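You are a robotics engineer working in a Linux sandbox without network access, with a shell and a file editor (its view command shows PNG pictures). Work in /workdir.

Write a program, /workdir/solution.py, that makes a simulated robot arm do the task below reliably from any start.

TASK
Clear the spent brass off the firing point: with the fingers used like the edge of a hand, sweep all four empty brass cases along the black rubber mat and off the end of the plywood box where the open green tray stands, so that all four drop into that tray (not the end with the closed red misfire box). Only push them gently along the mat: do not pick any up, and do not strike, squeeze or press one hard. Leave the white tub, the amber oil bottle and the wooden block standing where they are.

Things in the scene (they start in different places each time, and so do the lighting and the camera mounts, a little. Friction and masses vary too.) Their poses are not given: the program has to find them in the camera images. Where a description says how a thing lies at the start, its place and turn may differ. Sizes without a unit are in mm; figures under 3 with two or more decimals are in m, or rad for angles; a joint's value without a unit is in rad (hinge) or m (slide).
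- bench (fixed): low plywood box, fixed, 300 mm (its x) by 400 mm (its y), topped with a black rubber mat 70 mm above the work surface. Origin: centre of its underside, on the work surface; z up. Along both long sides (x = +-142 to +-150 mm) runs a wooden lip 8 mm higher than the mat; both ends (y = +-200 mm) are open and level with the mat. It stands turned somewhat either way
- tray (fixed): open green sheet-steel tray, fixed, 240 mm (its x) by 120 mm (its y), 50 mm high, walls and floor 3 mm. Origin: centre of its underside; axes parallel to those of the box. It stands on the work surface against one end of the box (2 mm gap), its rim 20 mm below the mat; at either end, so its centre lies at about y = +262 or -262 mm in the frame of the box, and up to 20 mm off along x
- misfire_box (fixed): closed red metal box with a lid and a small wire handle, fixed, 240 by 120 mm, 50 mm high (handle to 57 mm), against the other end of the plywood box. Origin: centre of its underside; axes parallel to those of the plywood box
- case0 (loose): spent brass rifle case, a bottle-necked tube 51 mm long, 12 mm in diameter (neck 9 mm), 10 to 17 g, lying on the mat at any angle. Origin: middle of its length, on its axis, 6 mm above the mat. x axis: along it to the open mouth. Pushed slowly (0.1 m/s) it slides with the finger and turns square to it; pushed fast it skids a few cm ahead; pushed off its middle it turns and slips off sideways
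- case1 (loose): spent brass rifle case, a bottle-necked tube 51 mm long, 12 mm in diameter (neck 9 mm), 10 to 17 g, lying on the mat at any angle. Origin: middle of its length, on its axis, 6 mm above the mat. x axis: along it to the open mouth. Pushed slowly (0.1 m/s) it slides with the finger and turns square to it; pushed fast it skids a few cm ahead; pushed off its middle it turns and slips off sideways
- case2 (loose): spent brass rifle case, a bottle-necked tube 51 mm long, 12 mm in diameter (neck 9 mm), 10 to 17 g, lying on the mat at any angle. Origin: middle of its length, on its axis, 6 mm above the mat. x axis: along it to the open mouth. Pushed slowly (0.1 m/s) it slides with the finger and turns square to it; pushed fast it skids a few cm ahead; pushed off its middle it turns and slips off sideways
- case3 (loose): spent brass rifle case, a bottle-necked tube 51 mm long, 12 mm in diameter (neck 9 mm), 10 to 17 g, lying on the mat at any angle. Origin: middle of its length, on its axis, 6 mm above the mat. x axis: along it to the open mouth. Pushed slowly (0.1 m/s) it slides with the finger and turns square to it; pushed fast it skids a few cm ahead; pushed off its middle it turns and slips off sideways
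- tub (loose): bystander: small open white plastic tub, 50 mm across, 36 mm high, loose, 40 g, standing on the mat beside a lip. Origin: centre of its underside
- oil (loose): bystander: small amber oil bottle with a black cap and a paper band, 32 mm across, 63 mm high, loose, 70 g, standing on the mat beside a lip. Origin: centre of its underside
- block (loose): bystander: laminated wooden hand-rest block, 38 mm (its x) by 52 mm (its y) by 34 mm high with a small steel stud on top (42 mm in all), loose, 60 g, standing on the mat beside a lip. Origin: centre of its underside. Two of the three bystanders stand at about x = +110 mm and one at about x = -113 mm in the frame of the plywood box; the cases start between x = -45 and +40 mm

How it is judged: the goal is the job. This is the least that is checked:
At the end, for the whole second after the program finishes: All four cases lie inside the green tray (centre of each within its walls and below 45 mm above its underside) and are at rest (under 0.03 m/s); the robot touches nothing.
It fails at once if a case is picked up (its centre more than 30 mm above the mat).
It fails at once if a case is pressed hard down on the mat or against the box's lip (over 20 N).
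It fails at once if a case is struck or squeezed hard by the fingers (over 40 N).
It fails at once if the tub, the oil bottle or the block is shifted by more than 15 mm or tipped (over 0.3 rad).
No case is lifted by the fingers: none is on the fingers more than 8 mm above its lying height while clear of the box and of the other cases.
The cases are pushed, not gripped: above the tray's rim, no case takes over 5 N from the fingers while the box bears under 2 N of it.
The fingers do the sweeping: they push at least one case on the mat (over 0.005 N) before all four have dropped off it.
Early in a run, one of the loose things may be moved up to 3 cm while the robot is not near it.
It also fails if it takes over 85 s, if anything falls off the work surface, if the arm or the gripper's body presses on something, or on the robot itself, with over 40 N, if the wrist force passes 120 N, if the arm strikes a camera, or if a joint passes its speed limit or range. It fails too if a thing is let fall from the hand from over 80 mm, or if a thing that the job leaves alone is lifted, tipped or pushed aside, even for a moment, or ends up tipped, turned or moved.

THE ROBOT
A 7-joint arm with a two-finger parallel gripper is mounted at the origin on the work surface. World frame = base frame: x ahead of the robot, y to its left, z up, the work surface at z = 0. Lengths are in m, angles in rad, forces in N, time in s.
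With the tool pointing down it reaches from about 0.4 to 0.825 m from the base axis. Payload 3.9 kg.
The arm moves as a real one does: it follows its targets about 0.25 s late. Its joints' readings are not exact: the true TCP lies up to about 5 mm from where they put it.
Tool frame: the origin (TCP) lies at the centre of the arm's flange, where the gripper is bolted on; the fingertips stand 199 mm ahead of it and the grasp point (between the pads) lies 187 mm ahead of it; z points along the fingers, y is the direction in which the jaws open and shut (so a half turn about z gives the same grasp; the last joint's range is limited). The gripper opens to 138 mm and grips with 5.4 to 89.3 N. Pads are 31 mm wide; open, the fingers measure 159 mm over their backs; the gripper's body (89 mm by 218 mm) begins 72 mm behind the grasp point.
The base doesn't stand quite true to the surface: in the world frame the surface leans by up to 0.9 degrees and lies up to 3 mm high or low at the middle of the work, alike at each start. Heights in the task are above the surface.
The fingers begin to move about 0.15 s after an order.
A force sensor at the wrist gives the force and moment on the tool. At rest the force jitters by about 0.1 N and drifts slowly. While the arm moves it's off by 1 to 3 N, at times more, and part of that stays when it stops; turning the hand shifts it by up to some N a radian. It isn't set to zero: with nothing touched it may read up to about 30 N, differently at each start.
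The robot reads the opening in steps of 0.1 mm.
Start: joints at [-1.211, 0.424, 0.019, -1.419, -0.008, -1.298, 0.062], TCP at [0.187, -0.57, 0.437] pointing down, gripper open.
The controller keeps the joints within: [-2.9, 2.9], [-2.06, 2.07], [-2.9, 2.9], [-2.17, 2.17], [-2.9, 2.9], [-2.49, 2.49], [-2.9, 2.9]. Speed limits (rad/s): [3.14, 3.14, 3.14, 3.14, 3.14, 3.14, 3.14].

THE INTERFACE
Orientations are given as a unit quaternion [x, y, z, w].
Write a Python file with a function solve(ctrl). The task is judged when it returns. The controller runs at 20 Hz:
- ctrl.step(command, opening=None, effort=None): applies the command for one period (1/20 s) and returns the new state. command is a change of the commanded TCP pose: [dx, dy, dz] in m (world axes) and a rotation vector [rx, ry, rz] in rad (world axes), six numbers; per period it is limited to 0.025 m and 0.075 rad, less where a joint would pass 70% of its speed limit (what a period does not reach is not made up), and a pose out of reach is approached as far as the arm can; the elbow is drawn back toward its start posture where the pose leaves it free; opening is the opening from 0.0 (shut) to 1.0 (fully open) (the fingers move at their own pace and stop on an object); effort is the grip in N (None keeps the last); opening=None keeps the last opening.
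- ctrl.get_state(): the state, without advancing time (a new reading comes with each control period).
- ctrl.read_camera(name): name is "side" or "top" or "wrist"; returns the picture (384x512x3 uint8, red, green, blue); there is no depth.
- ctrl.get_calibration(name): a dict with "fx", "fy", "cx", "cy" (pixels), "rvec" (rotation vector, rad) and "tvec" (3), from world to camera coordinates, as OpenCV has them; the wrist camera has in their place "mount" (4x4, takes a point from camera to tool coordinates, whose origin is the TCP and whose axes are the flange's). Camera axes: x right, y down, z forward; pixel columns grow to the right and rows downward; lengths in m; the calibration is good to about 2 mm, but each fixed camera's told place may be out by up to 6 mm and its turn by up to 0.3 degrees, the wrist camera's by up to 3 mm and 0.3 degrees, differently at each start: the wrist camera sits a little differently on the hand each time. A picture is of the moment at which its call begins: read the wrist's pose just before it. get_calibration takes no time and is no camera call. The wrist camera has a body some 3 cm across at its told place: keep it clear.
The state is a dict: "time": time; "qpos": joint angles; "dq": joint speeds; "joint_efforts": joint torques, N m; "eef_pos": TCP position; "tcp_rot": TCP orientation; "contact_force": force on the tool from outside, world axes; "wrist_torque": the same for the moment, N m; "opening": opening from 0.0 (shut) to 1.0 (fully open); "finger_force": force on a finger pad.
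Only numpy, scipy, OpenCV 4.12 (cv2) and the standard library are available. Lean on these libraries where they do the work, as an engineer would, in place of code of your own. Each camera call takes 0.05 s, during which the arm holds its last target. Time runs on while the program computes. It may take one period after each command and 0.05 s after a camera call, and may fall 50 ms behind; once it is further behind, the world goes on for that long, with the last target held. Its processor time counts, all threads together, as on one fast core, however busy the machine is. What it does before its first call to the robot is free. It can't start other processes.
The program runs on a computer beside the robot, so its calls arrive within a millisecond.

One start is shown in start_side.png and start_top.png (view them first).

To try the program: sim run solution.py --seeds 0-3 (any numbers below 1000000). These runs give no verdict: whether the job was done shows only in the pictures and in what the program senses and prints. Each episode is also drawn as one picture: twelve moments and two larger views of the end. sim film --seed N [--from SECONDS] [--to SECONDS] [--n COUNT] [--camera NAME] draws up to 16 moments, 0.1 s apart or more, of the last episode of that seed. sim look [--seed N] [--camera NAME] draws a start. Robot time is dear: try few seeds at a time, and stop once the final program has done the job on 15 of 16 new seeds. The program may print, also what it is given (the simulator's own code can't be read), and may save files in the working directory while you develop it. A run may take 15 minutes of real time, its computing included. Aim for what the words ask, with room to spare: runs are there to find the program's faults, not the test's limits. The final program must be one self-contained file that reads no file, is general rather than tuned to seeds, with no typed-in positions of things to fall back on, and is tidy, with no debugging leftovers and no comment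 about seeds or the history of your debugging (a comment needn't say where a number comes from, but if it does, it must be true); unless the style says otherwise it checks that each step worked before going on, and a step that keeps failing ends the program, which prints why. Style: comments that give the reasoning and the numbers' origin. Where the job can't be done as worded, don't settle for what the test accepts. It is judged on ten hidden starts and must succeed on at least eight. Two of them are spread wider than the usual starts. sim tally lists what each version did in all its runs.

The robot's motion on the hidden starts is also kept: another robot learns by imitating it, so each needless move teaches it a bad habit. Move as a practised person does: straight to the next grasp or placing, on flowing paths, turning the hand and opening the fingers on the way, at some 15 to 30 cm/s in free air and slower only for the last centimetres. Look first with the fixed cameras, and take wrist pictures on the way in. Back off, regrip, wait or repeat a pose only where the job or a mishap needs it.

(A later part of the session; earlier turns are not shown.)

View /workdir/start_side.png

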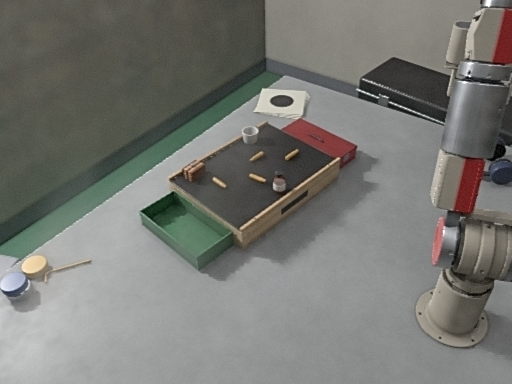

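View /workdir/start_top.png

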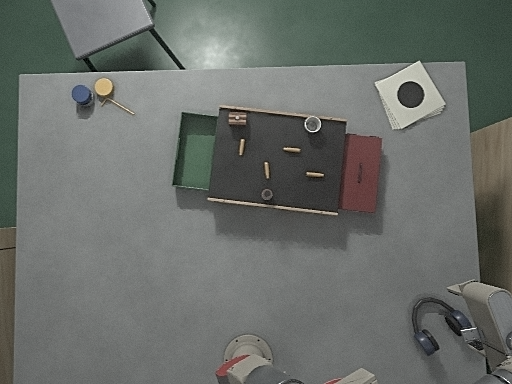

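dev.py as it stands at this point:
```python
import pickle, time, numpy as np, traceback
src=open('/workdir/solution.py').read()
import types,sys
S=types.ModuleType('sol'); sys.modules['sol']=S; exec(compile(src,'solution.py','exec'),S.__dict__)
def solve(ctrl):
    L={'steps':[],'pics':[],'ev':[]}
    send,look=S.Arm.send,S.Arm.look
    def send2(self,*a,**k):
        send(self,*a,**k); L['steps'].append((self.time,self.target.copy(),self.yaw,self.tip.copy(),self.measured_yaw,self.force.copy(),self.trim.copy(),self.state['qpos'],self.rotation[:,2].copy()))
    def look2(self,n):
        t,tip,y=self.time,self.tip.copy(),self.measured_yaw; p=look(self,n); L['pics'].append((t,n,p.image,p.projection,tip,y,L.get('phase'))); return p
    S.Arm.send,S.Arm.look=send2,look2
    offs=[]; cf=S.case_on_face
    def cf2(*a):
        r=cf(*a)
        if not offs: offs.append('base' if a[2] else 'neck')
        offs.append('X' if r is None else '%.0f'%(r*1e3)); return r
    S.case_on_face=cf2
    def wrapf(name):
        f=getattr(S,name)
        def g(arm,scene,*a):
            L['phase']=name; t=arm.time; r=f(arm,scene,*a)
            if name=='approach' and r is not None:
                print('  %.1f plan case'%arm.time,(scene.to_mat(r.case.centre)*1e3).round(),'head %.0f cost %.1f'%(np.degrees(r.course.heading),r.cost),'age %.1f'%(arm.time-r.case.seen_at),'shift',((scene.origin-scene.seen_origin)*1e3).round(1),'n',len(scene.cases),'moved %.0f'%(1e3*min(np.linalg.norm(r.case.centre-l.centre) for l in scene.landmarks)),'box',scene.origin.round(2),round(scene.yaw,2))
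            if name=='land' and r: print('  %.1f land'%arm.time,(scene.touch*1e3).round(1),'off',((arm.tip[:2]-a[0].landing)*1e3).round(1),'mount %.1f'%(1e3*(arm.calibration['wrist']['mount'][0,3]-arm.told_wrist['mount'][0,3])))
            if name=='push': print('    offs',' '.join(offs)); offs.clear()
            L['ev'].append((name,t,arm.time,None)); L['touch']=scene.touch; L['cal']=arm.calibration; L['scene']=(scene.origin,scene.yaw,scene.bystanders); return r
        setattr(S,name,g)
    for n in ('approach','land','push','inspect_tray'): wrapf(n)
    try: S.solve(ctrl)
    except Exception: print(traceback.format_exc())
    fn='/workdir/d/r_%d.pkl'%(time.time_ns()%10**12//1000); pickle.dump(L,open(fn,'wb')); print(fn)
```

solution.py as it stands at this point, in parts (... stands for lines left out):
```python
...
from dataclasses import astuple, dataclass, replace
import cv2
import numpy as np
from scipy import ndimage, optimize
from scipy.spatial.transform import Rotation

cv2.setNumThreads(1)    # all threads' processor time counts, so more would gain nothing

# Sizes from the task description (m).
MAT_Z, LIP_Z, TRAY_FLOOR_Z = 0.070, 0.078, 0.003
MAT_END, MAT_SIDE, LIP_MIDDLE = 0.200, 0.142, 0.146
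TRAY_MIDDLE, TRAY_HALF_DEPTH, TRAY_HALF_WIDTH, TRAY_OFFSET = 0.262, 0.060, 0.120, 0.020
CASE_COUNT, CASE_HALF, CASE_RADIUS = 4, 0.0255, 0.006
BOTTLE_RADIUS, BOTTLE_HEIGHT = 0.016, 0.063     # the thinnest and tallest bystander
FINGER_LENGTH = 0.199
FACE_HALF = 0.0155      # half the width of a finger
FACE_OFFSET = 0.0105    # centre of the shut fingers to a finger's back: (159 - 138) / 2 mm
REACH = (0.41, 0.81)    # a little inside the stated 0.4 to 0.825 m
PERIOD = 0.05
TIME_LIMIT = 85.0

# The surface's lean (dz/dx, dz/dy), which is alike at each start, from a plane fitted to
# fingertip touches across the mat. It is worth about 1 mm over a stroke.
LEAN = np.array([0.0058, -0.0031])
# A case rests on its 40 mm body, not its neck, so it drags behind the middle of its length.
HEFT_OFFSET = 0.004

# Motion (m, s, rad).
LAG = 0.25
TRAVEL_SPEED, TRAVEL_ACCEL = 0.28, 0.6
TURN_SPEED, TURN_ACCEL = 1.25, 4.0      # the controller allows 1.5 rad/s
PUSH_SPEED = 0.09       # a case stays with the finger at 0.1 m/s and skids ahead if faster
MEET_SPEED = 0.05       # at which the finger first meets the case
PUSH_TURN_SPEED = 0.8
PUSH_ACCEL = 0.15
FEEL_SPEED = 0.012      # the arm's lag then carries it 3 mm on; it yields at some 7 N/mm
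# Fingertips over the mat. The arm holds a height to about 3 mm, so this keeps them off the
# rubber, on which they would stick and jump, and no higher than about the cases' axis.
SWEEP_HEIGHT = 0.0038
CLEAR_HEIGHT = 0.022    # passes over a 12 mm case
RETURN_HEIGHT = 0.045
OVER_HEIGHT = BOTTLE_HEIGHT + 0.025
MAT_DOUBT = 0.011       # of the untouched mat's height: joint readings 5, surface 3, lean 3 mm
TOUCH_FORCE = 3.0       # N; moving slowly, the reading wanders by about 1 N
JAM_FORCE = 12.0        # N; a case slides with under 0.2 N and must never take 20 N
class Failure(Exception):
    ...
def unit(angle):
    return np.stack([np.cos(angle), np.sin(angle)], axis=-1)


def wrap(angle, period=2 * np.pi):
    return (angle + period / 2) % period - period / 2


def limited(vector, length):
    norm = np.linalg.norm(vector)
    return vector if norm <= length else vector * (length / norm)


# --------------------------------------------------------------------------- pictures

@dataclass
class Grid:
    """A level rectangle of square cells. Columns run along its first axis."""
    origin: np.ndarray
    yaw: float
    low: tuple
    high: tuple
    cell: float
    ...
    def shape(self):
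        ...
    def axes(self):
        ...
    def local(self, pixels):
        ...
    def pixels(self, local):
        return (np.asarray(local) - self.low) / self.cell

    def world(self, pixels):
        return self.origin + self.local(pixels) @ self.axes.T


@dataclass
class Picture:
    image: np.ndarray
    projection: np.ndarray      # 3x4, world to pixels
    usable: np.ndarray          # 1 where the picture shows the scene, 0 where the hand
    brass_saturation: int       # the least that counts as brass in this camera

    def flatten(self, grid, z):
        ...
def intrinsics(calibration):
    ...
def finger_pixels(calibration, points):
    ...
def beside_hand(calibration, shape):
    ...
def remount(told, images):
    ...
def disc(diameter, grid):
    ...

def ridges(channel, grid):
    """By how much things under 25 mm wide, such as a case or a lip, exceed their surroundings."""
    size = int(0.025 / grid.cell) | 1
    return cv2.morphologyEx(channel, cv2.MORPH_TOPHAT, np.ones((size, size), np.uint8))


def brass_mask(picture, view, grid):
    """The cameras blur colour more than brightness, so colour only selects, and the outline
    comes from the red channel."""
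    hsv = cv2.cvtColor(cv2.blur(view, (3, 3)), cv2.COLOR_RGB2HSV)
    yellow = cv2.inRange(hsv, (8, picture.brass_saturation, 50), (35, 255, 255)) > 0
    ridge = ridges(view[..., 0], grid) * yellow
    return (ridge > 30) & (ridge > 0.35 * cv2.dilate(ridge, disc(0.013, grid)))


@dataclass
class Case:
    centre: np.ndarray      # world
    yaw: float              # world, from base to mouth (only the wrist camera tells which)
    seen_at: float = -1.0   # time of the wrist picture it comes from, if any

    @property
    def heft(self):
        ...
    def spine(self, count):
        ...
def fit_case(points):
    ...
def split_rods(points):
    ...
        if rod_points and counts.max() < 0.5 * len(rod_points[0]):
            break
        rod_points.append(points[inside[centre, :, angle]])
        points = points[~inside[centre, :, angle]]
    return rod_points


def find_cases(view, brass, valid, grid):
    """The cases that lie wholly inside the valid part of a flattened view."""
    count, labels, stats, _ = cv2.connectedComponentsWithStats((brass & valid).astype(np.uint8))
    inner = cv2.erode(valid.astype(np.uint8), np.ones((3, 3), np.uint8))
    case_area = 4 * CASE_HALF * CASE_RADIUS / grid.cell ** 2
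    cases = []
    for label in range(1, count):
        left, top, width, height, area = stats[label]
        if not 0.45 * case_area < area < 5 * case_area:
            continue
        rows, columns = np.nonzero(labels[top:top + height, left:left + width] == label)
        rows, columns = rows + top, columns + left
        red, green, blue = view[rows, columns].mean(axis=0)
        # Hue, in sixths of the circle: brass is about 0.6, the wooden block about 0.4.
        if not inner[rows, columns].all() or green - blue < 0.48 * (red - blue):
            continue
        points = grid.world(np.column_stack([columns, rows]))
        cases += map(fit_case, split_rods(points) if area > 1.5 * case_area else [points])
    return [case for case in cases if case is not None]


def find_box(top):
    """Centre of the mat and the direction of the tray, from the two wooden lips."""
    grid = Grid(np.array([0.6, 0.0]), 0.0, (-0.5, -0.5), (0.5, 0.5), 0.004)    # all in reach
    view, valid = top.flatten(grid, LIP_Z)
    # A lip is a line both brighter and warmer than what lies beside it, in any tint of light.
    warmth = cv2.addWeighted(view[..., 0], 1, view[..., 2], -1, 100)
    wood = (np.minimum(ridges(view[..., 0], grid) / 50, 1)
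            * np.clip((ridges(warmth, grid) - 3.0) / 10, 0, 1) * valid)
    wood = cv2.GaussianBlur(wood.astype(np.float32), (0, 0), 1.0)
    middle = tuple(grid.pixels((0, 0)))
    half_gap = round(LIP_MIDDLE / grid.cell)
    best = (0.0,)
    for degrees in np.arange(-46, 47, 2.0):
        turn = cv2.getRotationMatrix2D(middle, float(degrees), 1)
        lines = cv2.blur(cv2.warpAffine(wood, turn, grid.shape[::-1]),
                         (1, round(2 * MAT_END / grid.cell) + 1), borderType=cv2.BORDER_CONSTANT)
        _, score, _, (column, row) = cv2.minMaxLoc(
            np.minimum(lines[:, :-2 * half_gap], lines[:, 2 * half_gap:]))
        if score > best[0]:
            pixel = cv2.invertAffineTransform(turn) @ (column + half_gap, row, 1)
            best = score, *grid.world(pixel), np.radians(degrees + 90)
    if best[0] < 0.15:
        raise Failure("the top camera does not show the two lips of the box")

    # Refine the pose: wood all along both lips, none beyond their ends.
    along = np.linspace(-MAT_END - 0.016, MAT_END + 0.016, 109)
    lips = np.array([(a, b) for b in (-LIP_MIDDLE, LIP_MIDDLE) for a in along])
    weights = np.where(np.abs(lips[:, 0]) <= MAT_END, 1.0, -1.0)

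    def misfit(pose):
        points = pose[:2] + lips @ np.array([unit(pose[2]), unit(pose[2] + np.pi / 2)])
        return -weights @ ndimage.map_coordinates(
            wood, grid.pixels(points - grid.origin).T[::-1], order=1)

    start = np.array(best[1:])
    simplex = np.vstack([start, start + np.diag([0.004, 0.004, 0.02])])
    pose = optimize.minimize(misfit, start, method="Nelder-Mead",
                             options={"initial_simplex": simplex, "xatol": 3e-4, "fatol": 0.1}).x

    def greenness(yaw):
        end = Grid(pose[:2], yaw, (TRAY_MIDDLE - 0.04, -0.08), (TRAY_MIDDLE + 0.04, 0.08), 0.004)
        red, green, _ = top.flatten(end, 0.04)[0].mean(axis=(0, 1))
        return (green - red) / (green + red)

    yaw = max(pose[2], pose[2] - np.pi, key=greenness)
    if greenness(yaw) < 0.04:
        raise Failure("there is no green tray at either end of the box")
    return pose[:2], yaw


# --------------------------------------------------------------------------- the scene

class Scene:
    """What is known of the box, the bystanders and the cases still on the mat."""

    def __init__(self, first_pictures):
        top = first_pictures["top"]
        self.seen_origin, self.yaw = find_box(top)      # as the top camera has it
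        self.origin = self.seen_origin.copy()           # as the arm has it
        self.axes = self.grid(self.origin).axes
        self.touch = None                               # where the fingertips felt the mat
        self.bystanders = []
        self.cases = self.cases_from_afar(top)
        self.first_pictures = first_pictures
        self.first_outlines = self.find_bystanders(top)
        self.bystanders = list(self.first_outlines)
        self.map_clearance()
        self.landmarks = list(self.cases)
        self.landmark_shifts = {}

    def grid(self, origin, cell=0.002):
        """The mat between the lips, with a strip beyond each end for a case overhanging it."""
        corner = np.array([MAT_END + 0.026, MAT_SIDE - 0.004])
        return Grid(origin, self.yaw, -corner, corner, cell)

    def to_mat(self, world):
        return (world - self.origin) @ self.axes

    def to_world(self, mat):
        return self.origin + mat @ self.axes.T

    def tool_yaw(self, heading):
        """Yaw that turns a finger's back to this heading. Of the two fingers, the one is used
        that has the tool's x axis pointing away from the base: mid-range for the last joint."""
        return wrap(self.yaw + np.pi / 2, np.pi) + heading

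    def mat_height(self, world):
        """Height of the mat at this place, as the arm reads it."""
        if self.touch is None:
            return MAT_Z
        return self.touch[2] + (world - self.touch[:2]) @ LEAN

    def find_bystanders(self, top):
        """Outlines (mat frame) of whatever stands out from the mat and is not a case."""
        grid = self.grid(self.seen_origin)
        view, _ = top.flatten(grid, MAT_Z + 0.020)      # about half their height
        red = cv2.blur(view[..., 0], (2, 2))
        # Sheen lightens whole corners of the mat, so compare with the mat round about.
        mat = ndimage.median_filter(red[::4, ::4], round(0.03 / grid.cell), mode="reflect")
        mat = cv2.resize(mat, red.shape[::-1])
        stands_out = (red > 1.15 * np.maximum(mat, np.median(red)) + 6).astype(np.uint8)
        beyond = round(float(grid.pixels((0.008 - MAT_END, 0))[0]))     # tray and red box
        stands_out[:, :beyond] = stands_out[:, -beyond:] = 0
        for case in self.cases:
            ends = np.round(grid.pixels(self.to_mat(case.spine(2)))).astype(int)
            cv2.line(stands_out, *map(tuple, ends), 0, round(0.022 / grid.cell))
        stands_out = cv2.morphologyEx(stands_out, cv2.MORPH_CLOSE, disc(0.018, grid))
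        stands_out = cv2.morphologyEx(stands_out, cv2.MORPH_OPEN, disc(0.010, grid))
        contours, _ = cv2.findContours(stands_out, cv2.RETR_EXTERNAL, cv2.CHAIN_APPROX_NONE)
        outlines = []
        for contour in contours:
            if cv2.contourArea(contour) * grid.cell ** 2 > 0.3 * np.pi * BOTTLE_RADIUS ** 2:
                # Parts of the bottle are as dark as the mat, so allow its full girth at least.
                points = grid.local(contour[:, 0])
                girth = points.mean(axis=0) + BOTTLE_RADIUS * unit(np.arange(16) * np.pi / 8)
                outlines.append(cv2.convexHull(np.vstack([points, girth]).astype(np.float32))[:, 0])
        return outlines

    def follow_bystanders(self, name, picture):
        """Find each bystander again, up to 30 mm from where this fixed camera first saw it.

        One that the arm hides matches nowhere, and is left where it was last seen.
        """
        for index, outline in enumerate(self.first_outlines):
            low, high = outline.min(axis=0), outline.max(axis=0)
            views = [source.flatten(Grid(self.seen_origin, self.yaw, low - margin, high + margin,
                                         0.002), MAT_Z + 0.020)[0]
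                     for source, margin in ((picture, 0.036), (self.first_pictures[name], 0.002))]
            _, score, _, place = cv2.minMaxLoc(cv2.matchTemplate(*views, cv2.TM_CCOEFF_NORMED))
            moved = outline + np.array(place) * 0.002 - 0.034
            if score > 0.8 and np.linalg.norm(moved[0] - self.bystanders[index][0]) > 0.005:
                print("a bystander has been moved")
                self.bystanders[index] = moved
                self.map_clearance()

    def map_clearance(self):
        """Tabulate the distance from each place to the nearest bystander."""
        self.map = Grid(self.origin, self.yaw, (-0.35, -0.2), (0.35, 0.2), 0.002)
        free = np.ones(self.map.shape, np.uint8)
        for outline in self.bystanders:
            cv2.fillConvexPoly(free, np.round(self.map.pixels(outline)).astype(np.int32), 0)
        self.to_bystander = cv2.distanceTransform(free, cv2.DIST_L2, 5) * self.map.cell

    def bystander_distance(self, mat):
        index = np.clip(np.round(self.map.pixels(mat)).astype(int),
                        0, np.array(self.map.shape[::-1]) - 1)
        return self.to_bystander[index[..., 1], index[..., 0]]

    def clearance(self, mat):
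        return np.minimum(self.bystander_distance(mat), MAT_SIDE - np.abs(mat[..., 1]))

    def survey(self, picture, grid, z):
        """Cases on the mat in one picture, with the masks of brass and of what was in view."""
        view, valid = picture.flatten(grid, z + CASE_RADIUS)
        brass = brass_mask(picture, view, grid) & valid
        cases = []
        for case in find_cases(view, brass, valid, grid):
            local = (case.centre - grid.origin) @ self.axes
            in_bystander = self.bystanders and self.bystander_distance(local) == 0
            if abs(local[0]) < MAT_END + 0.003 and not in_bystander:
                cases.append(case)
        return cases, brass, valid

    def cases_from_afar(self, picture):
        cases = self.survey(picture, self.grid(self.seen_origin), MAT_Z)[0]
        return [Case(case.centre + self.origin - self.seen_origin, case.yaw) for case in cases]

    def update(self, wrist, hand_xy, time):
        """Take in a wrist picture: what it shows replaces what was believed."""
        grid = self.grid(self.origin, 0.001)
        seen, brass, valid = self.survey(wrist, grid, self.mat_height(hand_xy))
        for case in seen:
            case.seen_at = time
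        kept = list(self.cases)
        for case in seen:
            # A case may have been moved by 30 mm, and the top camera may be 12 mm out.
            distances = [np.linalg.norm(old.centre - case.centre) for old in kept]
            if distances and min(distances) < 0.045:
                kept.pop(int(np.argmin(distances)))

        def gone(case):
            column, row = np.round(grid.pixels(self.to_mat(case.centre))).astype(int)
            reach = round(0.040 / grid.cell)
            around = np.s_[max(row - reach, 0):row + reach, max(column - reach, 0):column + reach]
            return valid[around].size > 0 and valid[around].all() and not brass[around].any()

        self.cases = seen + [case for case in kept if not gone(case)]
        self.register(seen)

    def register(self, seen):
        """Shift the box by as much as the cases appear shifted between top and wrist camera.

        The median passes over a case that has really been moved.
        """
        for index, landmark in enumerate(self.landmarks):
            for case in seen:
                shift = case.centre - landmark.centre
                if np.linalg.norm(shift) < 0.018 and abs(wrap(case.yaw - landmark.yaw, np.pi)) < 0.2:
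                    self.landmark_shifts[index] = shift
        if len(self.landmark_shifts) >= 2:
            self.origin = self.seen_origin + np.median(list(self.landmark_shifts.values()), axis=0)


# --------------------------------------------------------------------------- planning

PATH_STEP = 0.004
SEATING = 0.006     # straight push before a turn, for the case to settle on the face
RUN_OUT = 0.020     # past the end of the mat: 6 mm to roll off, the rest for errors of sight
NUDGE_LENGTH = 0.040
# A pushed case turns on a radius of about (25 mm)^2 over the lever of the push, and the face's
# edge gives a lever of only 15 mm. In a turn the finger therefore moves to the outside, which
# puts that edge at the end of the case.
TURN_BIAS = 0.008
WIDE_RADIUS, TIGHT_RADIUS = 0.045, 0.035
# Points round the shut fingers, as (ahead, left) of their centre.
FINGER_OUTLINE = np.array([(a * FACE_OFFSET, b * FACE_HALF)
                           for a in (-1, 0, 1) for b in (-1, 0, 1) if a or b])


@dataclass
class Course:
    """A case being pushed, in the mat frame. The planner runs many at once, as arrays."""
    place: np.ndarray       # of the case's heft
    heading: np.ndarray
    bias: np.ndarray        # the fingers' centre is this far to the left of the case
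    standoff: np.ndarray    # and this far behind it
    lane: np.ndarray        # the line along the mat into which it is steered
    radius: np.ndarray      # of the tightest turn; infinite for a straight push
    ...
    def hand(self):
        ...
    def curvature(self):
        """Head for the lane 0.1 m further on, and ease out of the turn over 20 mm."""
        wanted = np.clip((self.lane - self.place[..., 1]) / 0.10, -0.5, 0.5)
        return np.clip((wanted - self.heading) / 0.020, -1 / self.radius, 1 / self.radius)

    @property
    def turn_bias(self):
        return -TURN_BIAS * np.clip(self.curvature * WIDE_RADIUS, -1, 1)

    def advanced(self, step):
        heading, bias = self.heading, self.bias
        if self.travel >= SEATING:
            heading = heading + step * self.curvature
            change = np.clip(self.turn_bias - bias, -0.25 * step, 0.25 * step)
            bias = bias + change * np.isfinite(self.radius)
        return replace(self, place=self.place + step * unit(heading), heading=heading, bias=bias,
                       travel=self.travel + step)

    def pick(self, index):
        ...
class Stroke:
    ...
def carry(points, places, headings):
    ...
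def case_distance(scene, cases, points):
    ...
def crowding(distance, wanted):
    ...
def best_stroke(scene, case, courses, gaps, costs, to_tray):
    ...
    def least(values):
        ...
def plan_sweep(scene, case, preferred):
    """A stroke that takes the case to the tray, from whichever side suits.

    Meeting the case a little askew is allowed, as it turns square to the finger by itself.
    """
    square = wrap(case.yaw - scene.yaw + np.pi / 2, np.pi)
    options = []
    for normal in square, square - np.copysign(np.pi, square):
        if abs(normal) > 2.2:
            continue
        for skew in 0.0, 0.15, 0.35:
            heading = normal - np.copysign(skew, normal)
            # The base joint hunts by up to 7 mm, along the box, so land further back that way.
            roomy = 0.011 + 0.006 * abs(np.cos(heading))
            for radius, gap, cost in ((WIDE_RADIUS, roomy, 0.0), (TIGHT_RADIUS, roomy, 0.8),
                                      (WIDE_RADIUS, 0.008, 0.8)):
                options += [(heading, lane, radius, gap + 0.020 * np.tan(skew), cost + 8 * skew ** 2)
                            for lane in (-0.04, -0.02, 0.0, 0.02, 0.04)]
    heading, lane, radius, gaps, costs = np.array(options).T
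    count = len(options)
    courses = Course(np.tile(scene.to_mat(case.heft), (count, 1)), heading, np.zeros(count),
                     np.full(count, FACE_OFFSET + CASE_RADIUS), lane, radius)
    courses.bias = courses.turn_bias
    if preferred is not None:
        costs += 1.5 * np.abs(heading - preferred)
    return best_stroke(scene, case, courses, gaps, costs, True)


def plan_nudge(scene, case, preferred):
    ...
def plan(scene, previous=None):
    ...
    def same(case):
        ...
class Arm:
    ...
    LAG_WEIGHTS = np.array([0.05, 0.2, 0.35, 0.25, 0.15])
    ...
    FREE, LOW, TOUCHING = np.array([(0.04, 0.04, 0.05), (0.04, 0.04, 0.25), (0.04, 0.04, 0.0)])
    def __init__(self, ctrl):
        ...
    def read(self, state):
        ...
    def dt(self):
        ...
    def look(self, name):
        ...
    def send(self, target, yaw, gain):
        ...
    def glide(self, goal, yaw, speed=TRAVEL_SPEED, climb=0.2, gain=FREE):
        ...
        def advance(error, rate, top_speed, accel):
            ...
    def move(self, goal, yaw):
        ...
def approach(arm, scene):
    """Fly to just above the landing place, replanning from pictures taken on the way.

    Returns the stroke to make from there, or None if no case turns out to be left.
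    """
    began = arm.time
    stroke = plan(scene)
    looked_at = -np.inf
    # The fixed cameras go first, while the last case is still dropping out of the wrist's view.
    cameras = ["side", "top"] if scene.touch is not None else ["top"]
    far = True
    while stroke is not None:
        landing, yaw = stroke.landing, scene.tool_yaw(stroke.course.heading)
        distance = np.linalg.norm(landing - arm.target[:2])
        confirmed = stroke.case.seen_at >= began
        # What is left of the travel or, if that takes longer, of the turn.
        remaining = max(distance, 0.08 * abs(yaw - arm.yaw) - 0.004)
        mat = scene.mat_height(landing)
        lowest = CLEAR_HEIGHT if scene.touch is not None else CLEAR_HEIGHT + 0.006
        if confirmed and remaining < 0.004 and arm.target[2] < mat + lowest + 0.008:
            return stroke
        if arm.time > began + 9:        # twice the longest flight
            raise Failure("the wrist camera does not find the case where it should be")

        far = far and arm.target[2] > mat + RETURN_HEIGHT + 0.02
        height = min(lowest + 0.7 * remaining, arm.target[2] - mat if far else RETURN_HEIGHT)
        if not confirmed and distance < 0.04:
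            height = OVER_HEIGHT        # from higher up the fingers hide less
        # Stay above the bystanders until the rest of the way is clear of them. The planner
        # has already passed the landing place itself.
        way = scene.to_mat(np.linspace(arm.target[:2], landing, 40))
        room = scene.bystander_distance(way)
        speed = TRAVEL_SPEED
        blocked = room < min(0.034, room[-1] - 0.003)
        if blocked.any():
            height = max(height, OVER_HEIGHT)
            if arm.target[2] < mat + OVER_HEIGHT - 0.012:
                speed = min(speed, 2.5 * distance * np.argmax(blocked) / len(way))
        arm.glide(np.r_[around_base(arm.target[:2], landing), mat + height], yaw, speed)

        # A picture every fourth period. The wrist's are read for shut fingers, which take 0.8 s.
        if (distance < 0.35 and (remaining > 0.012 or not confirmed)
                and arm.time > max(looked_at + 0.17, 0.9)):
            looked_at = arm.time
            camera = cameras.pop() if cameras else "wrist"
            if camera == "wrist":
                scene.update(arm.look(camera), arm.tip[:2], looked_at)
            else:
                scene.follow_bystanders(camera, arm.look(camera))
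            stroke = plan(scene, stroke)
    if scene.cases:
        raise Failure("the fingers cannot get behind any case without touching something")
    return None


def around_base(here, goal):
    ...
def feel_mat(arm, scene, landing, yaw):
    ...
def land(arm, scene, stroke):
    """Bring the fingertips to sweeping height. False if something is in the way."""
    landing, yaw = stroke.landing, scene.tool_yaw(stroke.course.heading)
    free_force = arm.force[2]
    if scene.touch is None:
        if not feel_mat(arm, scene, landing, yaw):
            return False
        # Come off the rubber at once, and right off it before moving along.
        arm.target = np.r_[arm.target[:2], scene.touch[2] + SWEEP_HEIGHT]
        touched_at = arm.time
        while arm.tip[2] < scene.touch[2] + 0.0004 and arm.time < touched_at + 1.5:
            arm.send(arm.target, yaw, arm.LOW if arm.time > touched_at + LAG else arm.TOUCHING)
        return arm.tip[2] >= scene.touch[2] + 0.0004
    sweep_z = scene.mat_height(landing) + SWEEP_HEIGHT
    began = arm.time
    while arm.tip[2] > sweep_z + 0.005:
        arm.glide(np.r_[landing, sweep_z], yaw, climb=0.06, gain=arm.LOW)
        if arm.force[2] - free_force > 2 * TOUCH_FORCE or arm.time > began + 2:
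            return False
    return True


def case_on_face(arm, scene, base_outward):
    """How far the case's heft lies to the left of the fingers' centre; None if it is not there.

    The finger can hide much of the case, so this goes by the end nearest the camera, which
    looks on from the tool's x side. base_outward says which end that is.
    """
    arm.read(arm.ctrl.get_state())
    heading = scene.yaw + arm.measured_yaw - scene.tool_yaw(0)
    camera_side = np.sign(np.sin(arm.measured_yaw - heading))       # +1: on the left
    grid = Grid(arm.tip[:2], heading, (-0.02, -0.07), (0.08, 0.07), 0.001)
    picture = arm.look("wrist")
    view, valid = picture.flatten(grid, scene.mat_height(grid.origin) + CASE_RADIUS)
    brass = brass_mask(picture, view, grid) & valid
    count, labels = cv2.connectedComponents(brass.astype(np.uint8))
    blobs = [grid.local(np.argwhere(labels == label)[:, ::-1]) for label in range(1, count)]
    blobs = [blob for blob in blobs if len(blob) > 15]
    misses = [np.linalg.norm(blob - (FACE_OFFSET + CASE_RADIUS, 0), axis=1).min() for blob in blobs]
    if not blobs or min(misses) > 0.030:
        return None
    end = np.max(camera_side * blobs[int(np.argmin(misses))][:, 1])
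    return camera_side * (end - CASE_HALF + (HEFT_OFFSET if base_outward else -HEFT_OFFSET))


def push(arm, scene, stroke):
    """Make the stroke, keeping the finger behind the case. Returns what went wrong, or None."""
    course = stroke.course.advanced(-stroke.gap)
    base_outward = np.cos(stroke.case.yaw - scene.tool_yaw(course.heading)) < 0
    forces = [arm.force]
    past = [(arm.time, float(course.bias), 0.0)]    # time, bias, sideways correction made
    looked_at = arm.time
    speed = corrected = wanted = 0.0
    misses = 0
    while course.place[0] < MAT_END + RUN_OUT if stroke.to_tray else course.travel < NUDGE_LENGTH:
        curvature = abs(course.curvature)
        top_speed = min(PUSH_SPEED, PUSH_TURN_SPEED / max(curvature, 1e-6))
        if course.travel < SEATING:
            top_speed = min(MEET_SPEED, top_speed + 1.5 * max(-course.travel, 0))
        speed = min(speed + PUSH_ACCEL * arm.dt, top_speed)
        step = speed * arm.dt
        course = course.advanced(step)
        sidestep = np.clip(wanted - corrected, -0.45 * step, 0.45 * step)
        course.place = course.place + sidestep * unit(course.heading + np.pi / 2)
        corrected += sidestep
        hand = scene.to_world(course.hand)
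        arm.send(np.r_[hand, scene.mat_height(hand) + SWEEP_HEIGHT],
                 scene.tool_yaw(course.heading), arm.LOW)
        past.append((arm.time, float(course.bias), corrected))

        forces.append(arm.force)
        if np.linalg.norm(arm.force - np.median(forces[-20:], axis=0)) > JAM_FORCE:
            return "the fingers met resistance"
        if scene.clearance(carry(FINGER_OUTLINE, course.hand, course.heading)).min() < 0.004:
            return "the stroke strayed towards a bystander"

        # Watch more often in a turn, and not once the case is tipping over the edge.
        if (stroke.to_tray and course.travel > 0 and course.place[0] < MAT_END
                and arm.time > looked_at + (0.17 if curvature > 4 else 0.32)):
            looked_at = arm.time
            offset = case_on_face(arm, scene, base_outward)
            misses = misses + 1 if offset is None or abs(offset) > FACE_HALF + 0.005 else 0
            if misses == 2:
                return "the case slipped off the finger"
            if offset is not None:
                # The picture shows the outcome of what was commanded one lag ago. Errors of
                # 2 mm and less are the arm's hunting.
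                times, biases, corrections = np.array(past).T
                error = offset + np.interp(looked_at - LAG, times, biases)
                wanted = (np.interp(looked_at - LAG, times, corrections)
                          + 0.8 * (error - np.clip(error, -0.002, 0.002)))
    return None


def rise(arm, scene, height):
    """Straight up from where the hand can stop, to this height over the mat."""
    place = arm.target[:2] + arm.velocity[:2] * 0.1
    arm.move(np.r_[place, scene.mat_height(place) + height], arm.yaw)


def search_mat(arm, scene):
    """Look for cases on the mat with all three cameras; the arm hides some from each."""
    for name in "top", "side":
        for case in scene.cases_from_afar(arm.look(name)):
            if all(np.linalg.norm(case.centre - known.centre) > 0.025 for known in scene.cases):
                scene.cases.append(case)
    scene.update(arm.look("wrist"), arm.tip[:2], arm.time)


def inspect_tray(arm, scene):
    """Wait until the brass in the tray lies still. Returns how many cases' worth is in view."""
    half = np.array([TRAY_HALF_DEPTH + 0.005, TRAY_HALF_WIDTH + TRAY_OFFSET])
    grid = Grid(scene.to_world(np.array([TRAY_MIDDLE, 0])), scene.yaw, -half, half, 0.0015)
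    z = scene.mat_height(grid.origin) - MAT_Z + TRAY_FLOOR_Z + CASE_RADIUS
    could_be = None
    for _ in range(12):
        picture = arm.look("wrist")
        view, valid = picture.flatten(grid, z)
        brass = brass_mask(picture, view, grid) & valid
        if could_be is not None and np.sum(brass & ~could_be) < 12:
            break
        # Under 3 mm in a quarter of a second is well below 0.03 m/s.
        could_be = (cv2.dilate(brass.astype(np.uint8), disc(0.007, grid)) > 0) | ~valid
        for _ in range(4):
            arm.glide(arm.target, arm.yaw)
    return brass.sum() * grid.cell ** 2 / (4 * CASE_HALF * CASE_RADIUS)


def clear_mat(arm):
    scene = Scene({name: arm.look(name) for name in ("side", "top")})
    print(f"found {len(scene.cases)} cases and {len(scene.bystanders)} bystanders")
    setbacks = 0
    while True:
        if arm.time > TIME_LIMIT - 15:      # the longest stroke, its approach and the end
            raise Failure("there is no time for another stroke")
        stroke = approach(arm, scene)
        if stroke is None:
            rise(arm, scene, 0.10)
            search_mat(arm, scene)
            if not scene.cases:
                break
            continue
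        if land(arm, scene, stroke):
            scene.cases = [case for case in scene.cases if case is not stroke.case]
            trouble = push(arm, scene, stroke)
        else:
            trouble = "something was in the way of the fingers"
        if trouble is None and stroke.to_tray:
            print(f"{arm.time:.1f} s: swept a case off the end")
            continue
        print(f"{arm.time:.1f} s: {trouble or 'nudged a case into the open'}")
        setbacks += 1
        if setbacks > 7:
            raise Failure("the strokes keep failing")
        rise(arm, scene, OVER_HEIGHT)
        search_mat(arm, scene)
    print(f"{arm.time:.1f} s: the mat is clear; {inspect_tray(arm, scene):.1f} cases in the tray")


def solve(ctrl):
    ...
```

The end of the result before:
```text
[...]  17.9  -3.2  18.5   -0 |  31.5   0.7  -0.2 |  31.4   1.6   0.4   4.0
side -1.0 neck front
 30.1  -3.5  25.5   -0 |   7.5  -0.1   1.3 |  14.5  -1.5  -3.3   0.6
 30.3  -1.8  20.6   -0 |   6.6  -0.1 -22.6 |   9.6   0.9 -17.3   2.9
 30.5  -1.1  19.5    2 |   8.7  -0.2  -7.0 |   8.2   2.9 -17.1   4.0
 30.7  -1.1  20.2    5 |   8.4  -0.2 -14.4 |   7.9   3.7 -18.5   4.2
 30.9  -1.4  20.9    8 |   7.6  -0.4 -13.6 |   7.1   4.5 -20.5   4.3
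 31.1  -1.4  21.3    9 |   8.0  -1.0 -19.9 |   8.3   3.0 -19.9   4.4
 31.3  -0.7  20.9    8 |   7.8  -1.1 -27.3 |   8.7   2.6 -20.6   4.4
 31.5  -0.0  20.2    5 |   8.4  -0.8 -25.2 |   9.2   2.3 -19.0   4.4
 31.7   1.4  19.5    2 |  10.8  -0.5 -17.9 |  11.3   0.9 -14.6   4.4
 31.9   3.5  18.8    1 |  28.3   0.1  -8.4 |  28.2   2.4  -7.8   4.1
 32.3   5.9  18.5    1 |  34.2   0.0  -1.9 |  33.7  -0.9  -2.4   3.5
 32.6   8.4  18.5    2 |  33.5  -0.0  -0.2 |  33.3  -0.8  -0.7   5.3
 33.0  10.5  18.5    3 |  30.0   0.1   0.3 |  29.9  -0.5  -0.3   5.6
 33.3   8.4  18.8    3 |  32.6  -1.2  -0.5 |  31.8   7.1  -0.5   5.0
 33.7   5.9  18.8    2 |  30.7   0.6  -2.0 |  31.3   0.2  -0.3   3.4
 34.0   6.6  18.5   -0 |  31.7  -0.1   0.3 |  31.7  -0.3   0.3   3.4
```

```bash
cd /workdir; cp solution.py v2.py; cat > ed.py <<'E'
s=open('/workdir/solution.py').read()
def rep(a,b):
    global s
    assert s.count(a)>=1,a
    s=s.replace(a,b)
def between(a,b,new):
    global s
    i=s.index(a); j=s.index(b,i) if b else len(s); s=s[:i]+new+s[j:]
def save(): open('/workdir/solution.py','w').write(s)
E
python3 - <<'E'
from ed import *
rep("HEFT_OFFSET = 0.004","HEFT_OFFSET = 0.005")
between("def brass_mask","@dataclass\nclass Case",'''def yellow_mask(picture, view):
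    hsv = cv2.cvtColor(cv2.blur(view, (3, 3)), cv2.COLOR_RGB2HSV)
    return cv2.inRange(hsv, (8, picture.brass_saturation, 40), (30, 255, 255)) > 0


def brass_mask(picture, view, grid):
    """The cameras blur colour more than brightness, so colour only selects, and the outline
    comes from the red channel."""
    ridge = ridges(view[..., 0], grid) * yellow_mask(picture, view)
    return (ridge > 25) & (ridge > 0.35 * cv2.dilate(ridge, disc(0.013, grid)))


''')
between("def find_cases","def find_box",'''def find_cases(view, brass, valid, grid):
    """The cases that lie wholly inside the valid part of a flattened view, and not in the tray."""
    count, labels, stats, _ = cv2.connectedComponentsWithStats(brass.astype(np.uint8))
    inner = cv2.erode(valid.astype(np.uint8), np.ones((3, 3), np.uint8))
    case_area = 4 * CASE_HALF * CASE_RADIUS / grid.cell ** 2
    cases = []
    for label in range(1, count):
        area = stats[label, cv2.CC_STAT_AREA]
        if not 0.45 * case_area < area < 5 * case_area:
            continue
        blob = labels == label
        red, green, blue = view[blob].mean(axis=0)
        # Hue, in sixths of the circle: brass is about 0.6, the wooden block about 0.4.
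        if not inner[blob].all() or green - blue < 0.48 * (red - blue):
            continue
        around = view[(cv2.dilate(blob.astype(np.uint8), disc(0.014, grid)) > 0) & ~blob]
        if np.mean(around[:, 1] > 1.15 * around[:, 0]) > 0.4:       # on a green ground
            continue
        points = grid.world(np.argwhere(blob)[:, ::-1])
        cases += map(fit_case, split_rods(points) if area > 1.5 * case_area else [points])
    return [case for case in cases if case is not None]


def match_case(picture, z, centre, yaws, play):
    """The best fit of a case's outline within play of centre, or None if none fits.

    Unlike find_cases this copes with a case that the fingers half hide, as hidden cells
    count neither for nor against.
    """
    reach, cell = 0.028, 0.001
    grid = Grid(centre, 0.0, np.full(2, -reach - play), np.full(2, reach + play), cell)
    view, valid = picture.flatten(grid, z + CASE_RADIUS)
    evidence = ((2 * brass_mask(picture, view, grid) - 1) * valid).astype(np.float32)
    size = round(reach / cell)
    offsets = np.dstack(np.mgrid[-size:size + 1, -size:size + 1][::-1]) * cell
    best = (0.0,)
    for yaw in yaws:
        along, across = offsets @ unit(yaw), offsets @ unit(yaw + np.pi / 2)
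        radius = np.interp(along, (0.012, 0.016), (CASE_RADIUS, NECK_RADIUS))      # the shoulder
        outside = np.maximum(np.abs(across) - radius, np.abs(along) - CASE_HALF)
        shape = np.clip(0.5 - outside / cell, 0, 1).astype(np.float32)
        _, score, _, corner = cv2.minMaxLoc(cv2.matchTemplate(evidence, shape, cv2.TM_CCORR))
        if score > best[0]:
            best = score, corner, yaw, shape
    if len(best) == 1:
        return None
    score, (column, row), yaw, shape = best
    shown = np.sum(shape * valid[row:row + len(shape), column:column + len(shape)])
    if score < max(0.5 * shown, 40):        # three quarters of what shows, and 40 mm2, is brass
        return None
    return Case(grid.world((column + size, row + size)), yaw, shown=shown / shape.sum())


''')
rep("CASE_COUNT, CASE_HALF, CASE_RADIUS = 4, 0.0255, 0.006","CASE_COUNT, CASE_HALF, CASE_RADIUS, NECK_RADIUS = 4, 0.0255, 0.006, 0.0045")
rep('''comes from, if any
''','''comes from, if any
    shown: float = 1.0      # share of it that the picture showed
''')
rep("if abs(local[0]) < MAT_END + 0.003 and not in_bystander:","if -MAT_END < local[0] < MAT_END - 0.003 and not in_bystander:")
between("        seen, brass, valid = self.survey(wrist","    def register",'''        z = self.mat_height(hand_xy)
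        seen, brass, valid = self.survey(wrist, grid, z)
        self.register(seen)
        unseen = list(self.cases)
        for case in seen:
            case.seen_at = time
            # A case may have been moved by 30 mm, and the top camera may be 12 mm out.
            distances = [np.linalg.norm(old.centre - case.centre) for old in unseen]
            if distances and min(distances) < 0.045:
                unseen.pop(int(np.argmin(distances)))

        self.cases = seen
        for case in unseen:
            column, row = np.round(grid.pixels(self.to_mat(case.centre))).astype(int)
            reach = round(0.030 / grid.cell)
            around = np.s_[max(row - reach, 0):row + reach, max(column - reach, 0):column + reach]
            if valid[around].size and valid[around].all() and not brass[around].any():
                continue        # plainly not there
            if brass[around].any() and time > case.seen_at + 1.5:
                turns = np.radians([-6, -3, 0, 3, 6])
                part = match_case(wrist, z, case.centre, case.yaw + np.r_[turns, turns + np.pi],
                                  0.014)
                if part is not None and part.shown > 0.55:
                    case = replace(part, seen_at=time)
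            self.cases.append(case)

''')
between("# A pushed case turns","# Points round",'''# How a pushed case behaves, as measured in wrist pictures: it rolls square to its axis while
# the finger slides freely along it, and turns only if pushed over 11 mm from its heft, by some
# 2 rad/m for each mm more. The face's edge is 15 mm from its middle, so in any turn the finger
# moves to the outside. The base end gives less lever than the neck end, hence a wider turn.
TURN_BIAS = 0.010
NECK_OUT_RADIUS, BASE_OUT_RADIUS = 0.040, 0.048
''')
rep("    lane: np.ndarray        # the line along the mat into which it is steered\n","    aim: np.ndarray         # where across the tray's middle line it is steered\n")
between('        """Head for the lane','    def advanced','''        """Turn until headed for the aim, easing out over 15 mm, and then run straight."""
        wanted = np.arctan2(self.aim - self.place[..., 1],
                            np.maximum(TRAY_MIDDLE - self.place[..., 0], 0.12))
        return np.clip((wanted - self.heading) / 0.015, -1 / self.radius, 1 / self.radius)

    @property
    def turn_bias(self):
        return -TURN_BIAS * np.clip(self.curvature / 6, -1, 1)

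''')
between("            for radius, gap, cost in ((WIDE","    count = len(options)",'''            # The outside of the turn is the side to which the heading points.
            neck_out = np.sin(case.yaw - scene.yaw - heading) * heading > 0
            radius = NECK_OUT_RADIUS if neck_out else BASE_OUT_RADIUS
            for gap, cost in (roomy, 0.0), (0.008, 0.8):
                options += [(heading, aim, radius, gap + 0.020 * np.tan(skew), cost + 8 * skew ** 2)
                            for aim in np.linspace(-0.08, 0.08, 9)]
    heading, aim, radius, gaps, costs = np.array(options).T
''')
rep("CASE_RADIUS), lane, radius)","CASE_RADIUS), aim, radius)")
rep('''        if arm.time > began + 9:        # twice the longest flight
            raise Failure("the wrist camera does not find the case where it should be")
''','''        waited = waited + arm.dt if distance < 0.02 else 0.0
        if waited > 3 and not confirmed:
            print("the wrist camera finds no case where one was expected")
            scene.cases = [case for case in scene.cases if case is not stroke.case]
            stroke, waited = plan(scene), 0.0
            continue
        if arm.time > min(began + 12, TIME_LIMIT - 10):
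            raise Failure("the hand does not settle on a place to land")
''')
rep("    far = True\n","    far = True\n    waited = 0.0\n")
rep("if not confirmed and distance < 0.04:","if not confirmed and waited > 1:")
rep("climb=0.06, gain=arm.LOW)","climb=0.06)")
between("def case_on_face","def rise(",'''def push(arm, scene, stroke):
    """Make the stroke, keeping the finger behind the case. Returns what went wrong, or None."""
    course = stroke.course.advanced(-stroke.gap)
    # The case's yaw less the pushing direction when it lies flat on the face: +-90 degrees.
    square = np.copysign(np.pi / 2, np.sin(stroke.case.yaw - scene.yaw - course.heading))
    forces = [arm.force]
    past = [(arm.time, float(course.bias), 0.0, 0.0)]   # time, bias, sidestep so far, travel
    looked_at = arm.time
    speed = sidestep = wanted_sidestep = 0.0
    offset, skew, drift = -float(course.bias), 0.0, 0.0
    misses = 0
    while course.place[0] < MAT_END + RUN_OUT if stroke.to_tray else course.travel < NUDGE_LENGTH:
        # Slower in a turn: 4 cm/s on the tightest, where the wrist then turns at 0.9 rad/s.
        curvature = abs(course.curvature)
        top_speed = PUSH_SPEED / (1 + curvature / 17)
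        if course.travel < SEATING:
            top_speed = min(MEET_SPEED, top_speed + 1.5 * max(-course.travel, 0))
        speed = min(speed + PUSH_ACCEL * arm.dt, top_speed)
        step = speed * arm.dt
        course = course.advanced(step)
        # A case that lies askew rolls off sideways, and the finger goes with it.
        wanted_sidestep += drift * step
        aside = np.clip(wanted_sidestep - sidestep, -0.7 * step, 0.7 * step)
        course.place = course.place + aside * unit(course.heading + np.pi / 2)
        sidestep += aside
        if scene.clearance(carry(FINGER_OUTLINE, course.hand, course.heading)).min() < 0.004:
            return "the stroke strayed towards a bystander"
        hand = scene.to_world(course.hand)
        arm.send(np.r_[hand, scene.mat_height(hand) + SWEEP_HEIGHT],
                 scene.tool_yaw(course.heading), arm.LOW)
        past.append((arm.time, float(course.bias), sidestep, course.travel))

        forces.append(arm.force)
        if np.linalg.norm(arm.force - np.median(forces[-20:], axis=0)) > JAM_FORCE:
            return "the fingers met resistance"

        # Watch more often in a turn, and not once the case is about to tip over the edge.
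        if not (stroke.to_tray and course.travel > 0 and course.place[0] < MAT_END
                and arm.time > looked_at + (0.17 if curvature > 3 or drift else 0.32)):
            continue
        looked_at = arm.time
        seen = case_on_face(arm, scene, square, offset, skew)
        lost = seen is None or abs(seen[0]) > FACE_HALF + 0.010 or abs(seen[1]) > 0.7
        misses = misses + 1 if lost else 0
        if misses == 2:
            return "the case slipped off the finger"
        if seen is not None:
            # The picture shows the outcome of what was commanded one lag ago. Errors of 2 mm
            # or 4 degrees are within the arm's hunting and the picture's grain.
            offset, skew = seen
            times, *columns = np.array(past).T
            bias, old_sidestep, travel = (np.interp(looked_at - LAG, times, c) for c in columns)
            drift = 0.7 * np.tan(beyond(skew, 0.07)) if travel > 0 else 0.0
            wanted_sidestep = (old_sidestep + 0.8 * beyond(offset + bias, 0.002)
                               + drift * (course.travel - travel))
    return None


''')
rep("def push(arm",'''def case_on_face(arm, scene, square, offset, skew):
    """How the pushed case lies, searched for near how it last lay; None if it is not there.

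    Returns the offset of its heft to the left of the fingers' centre, and its skew to the face.
    """
    arm.read(arm.ctrl.get_state())
    tip, forward = arm.tip[:2], scene.yaw + arm.measured_yaw - scene.tool_yaw(0)
    left = unit(forward + np.pi / 2)
    yaw = forward + square + skew
    guess = tip + 0.024 * unit(forward) + offset * left + HEFT_OFFSET * unit(yaw)
    case = match_case(arm.look("wrist"), scene.mat_height(tip), guess,
                      yaw + np.radians(np.arange(-18, 19, 3)), 0.022)
    return None if case is None else ((case.heft - tip) @ left, case.yaw - forward - square)


def push(arm''')
rep("def limited(",'''def beyond(value, dead_band):
    return value - np.clip(value, -dead_band, dead_band)


def limited(''')
rep("        beyond = round(float(grid.pixels((0.008 - MAT_END, 0))[0]))     # tray and red box\n        stands_out[:, :beyond] = stands_out[:, -beyond:] = 0","        off_mat = round(float(grid.pixels((0.008 - MAT_END, 0))[0]))    # tray and red box\n        stands_out[:, :off_mat] = stands_out[:, -off_mat:] = 0")
rep("PUSH_TURN_SPEED = 0.8\n","")
between("def inspect_tray","    z = scene.mat_height(grid",'''def withdraw(arm, scene):
    """Up and away over the robot's side of the tray, so that the wrist camera sees into it."""
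    yaw = scene.tool_yaw(0)
    place = scene.to_world(np.array([TRAY_MIDDLE - 0.01, 0])) - 0.06 * unit(yaw)
    place = limited(place, REACH[1])
    if scene.to_mat(arm.target[:2])[0] < MAT_END:
        rise(arm, scene, OVER_HEIGHT)
    arm.move(np.r_[place, scene.mat_height(place) + 0.11], yaw)


def inspect_tray(arm, scene):
    """Wait until the brass in the tray lies still. Returns how many cases' worth is in view."""
    half = np.array([TRAY_HALF_DEPTH - 0.002, TRAY_HALF_WIDTH + TRAY_OFFSET])
    grid = Grid(scene.to_world(np.array([TRAY_MIDDLE, 0])), scene.yaw, -half, half, 0.0015)
''')
rep('''        brass = brass_mask(picture, view, grid) & valid
        if could_be''','''        brass = yellow_mask(picture, view) & valid
        if could_be''')
rep("            rise(arm, scene, 0.10)\n","            withdraw(arm, scene)\n")
save()
d=open('dev.py').read()
d=d.replace("'base' if a[2] else 'neck'","'sq%+d'%np.sign(a[2])").replace("'%.0f'%(r*1e3)","'%.0f/%.0f'%(r[0]*1e3,np.degrees(r[1]))").replace("'age %.1f'%(arm.time-r.case.seen_at)","'age %.1f shown %.1f'%(arm.time-r.case.seen_at,r.case.shown)")
open('dev.py','w').write(d)
E
python3 off.py | awk '{print $0}' | cut -d'[' -f3 | cut -d']' -f1 | paste - - - -; sim run dev.py --seeds 1,5,8
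```

```text
0.1, 0.1, 0.1, 0.2	1.6, 0.9, 0.6, 0.8	0.1, 0.9, 1.4, 2.0	1.1, 0.3, 1.0, 0.6
0.1, 0.4, 1.5, 0.3	0.1, 0.9, 1.7, 0.1	0.2, 2.5, 0.1, 1.5	1.2, 0.6, 0.8, 1.1
0.6, 0.8, 1.5, 1.7	0.9, 0.7, 0.4, 1.4	0.3, 2.1, 1.8, 1.6	0.1, 0.7, 0.2, 1.8
0.1, 0.5, 0.3, 1.7	0.2, 0.1, 0.4, 0.6	0.7, 0.4, 0.1, 7.5	1.8, 1.0, 1.7, 0.4
1.1, 0.9, 1.5, 1.6	1.0, 0.0, 0.9, 0.3	1.9, 0.3, 0.4, 1.1	1.8, 0.1, 0.2, 1.8
0.4, 0.5, 0.0, 0.4	0.1, 1.3, 0.9, 0.2	0.1, 1.4, 1.7, 1.2	0.2, 0.1, 1.4, 1.1
0.5, 1.1, 1.3, 0.3	1.3, 1.5, 0.0, 2.2	0.7, 1.4, 4.3, 1.2	2.7, 0.3, 0.1, 1.6
0.2, 1.1, 1.6, 0.8	1.5, 0.0, 1.8, 1.2	0.1, 0.2, 1.3, 0.5	1.6, 0.0, 0.8, 0.5
0.6, 0.1, 1.2, 0.4	0.1, 0.5, 2.4, 0.2	0.9, 0.2, 1.9, 0.0	2.3, 2.3, 0.2, 1.4
0.8, 0.7, 0.8, 0.6	0.0, 0.1, 0.5, 0.5	0.2, 0.7, 1.5, 1.8	0.2, 1.0, 0.7, 0.3
0.1, 0.7, 0.1, 0.0	1.7, 1.0, 1.3, 0.2	1.4, 1.1, 0.5, 0.1	0.2, 0.2, 1.7, 1.1
0.2, 0.9, 1.1, 0.6	1.5, 1.7, 0.3, 0.5	0.2, 0.7, 1.4, 1.5	0.1, 0.1, 0.2, 2.7
seed 1: ran (28.46 s, 0.06 s of it while the program computed)
  peaks (forces smoothed over 0.04 s; joint_speed as a share of its limit): {'wrist_N': 9.14, 'joint_speed': 0.46}
  printed:
    found 4 cases and 3 bystanders
      3.2 plan case [129. -23.] head 48 cost 0.5 age 0.4 shown 1.0 shift [ 3.8 -2. ] n 4 moved 5 box [0.6  0.13] -1.39
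      5.1 land [585.   30.3  73.2] off [-4.1  2.2] mount 3.7
        offs sq-1 -18/0 -16/-0 -9/-0 -2/-0 -5/-0 -10/0
    7.2 s: swept a case off the end
      8.5 plan case [52. 26.] head -50 cost 0.7 age 0.5 shown 1.0 shift [ 5.2 -3.3] n 3 moved 8 box [0.61 0.13] -1.39
      9.2 land [585.   30.3  73.2] off [-1.3 -5.5] mount 3.7
        offs sq-1 13/0 14/0 9/0 6/-6 5/-6 4/0 2/-0 -1/-0 -1/-0
    12.2 s: swept a case off the end
      13.8 plan case [-41. -37.] head 58 cost 1.1 age 0.3 shown 1.0 shift [ 2.9 -3.3] n 2 moved 4 box [0.6  0.13] -1.39
      14.4 land [585.   30.3  73.2] off [-0.3 -1.3] mount 3.7
        offs sq-1 -12/9 -17/9 -14/3 -10/0 -9/3 -3/3 -8/-0 -5/-0 -1/-0 2/-0 -1/-0 -1/-0 -2/-0
    18.7 s: swept a case off the end
      20.8 plan case [-123.   33.] head -1 cost 0.0 age 0.4 shown 1.0 shift [ 2.8 -3.3] n 1 moved 3 box [0.6  0.13] -1.39
      21.4 land [585.   30.3  73.2] off [ 0.9 -2.9] mount 3.7
        offs sq+1 3/0 3/0 -1/0 -0/0 -1/0 -2/0 -1/0 -2/0 -1/0 -6/0 -2/0
    25.9 s: swept a case off the end
    26.8 s: the mat is clear; 4.9 cases in the tray
    /workdir/d/r_404156742.pkl
seed 5: ran (28.67 s, 0.07 s of it while the program computed)
  peaks (forces smoothed over 0.04 s; joint_speed as a share of its limit): {'wrist_N': 9.47, 'joint_speed': 0.51}
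  printed:
    found 4 cases and 3 bystanders
      3.1 plan case [112. -37.] head 75 cost 1.0 age 0.4 shown 1.0 shift [1.6 1.7] n 4 moved 4 box [ 0.51 -0.08] 1.48
      5.0 land [578.7  17.5  73.2] off [-3.7  2.3] mount -1.0
        offs sq+1 -7/-0 -3/-0 -4/0 -8/6 -11/15 -8/9 -9/3 -6/0 -5/0 -4/0
    7.7 s: swept a case off the end
      9.1 plan case [57. 37.] head -35 cost 0.4 age 0.5 shown 1.0 shift [1.6 1. ] n 3 moved 2 box [ 0.51 -0.08] 1.48
      9.7 land [578.7  17.5  73.2] off [-0.9 -1.6] mount -1.0
        offs sq+1 6/0 7/0 7/0 1/0 -2/0 -1/0 1/0
    12.5 s: swept a case off the end
      13.9 plan case [-33. -26.] head 60 cost 1.0 age 0.8 shown 0.6 shift [1.6 1. ] n 2 moved 1 box [ 0.51 -0.08] 1.48
      14.7 land [578.7  17.5  73.2] off [0.5 5.1] mount -1.0
        offs sq-1 -19/0 -15/0 -10/-3 -10/3 -8/3 -9/0 -9/0 -6/0 -1/0 1/0 1/0 1/0 -1/0
    18.8 s: swept a case off the end
      20.8 plan case [-103.   18.] head -39 cost 0.6 age 0.5 shown 1.0 shift [1.6 1.3] n 1 moved 3 box [ 0.51 -0.08] 1.48
      21.4 land [578.7  17.5  73.2] off [-1.7 -3. ] mount -1.0
        offs sq-1 9/0 7/0 9/0 7/-6 6/-9 5/-3 4/0 -1/0 -2/0 -5/0 -0/0 -0/-3 -2/0 -0/-3
    26.1 s: swept a case off the end
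    27.0 s: the mat is clear; 4.5 cases in the tray
    /workdir/d/r_403381297.pkl
seed 8: ran (29.5 s)
  peaks (forces smoothed over 0.04 s; joint_speed as a share of its limit): {'wrist_N': 11.42, 'joint_speed': 0.35}
  printed:
    found 4 cases and 3 bystanders
      3.4 plan case [119. -19.] head -18 cost 0.2 age 0.4 shown 1.0 shift [-0.1  8. ] n 4 moved 9 box [0.51 0.05] 1.68
      5.3 land [520.8 139.6  72.6] off [-3.9  2.3] mount 2.4
        offs sq+1 7/0 6/-0 3/0 1/-0
    7.2 s: swept a case off the end
      8.7 plan case [34. 41.] head -94 cost 2.9 age 0.5 shown 1.0 shift [-0.3  6.3] n 3 moved 3 box [0.51 0.05] 1.68
      9.3 land [520.8 139.6  72.6] off [-1.  -3.2] mount 2.4
        offs sq-1 16/0 15/0 10/3 8/-6 4/-12 5/-9 5/-6 5/-3 6/-0 5/-3 3/-0 -3/-3 -3/-3 -2/-0
    13.2 s: swept a case off the end
      14.9 plan case [-35. -29.] head 8 cost 0.1 age 0.5 shown 1.0 shift [-0.6  5.1] n 2 moved 5 box [0.51 0.05] 1.68
      15.6 land [520.8 139.6  72.6] off [-1.9 -3.9] mount 2.4
        offs sq+1 -6/0 -8/-0 -3/-0 -1/-0 -2/-0 -2/-3 -3/-0 -5/-0
    19.1 s: swept a case off the end
      20.9 plan case [-107.   37.] head -88 cost 1.5 age 0.4 shown 1.0 shift [-0.6  4.6] n 1 moved 5 box [0.51 0.05] 1.68
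      21.6 land [520.8 139.6  72.6] off [-2.7 -3.4] mount 2.4
        offs sq-1 12/0 12/0 14/0 12/-6 10/-9 9/-9 5/-9 6/-6 6/-3 6/-3 6/0 -2/0 -5/0 -5/0 0/0 -1/0 -0/0 -1/0
    26.9 s: swept a case off the end
    27.9 s: the mat is clear; 4.7 cases in the tray
    /workdir/d/r_423800251.pkl
seed 1 drawn, picture: /workdir/pics/film_12_1.png
seed 5 drawn, picture: /workdir/pics/film_12_5.png
seed 8 drawn, picture: /workdir/pics/film_12_8.png
3 run
```

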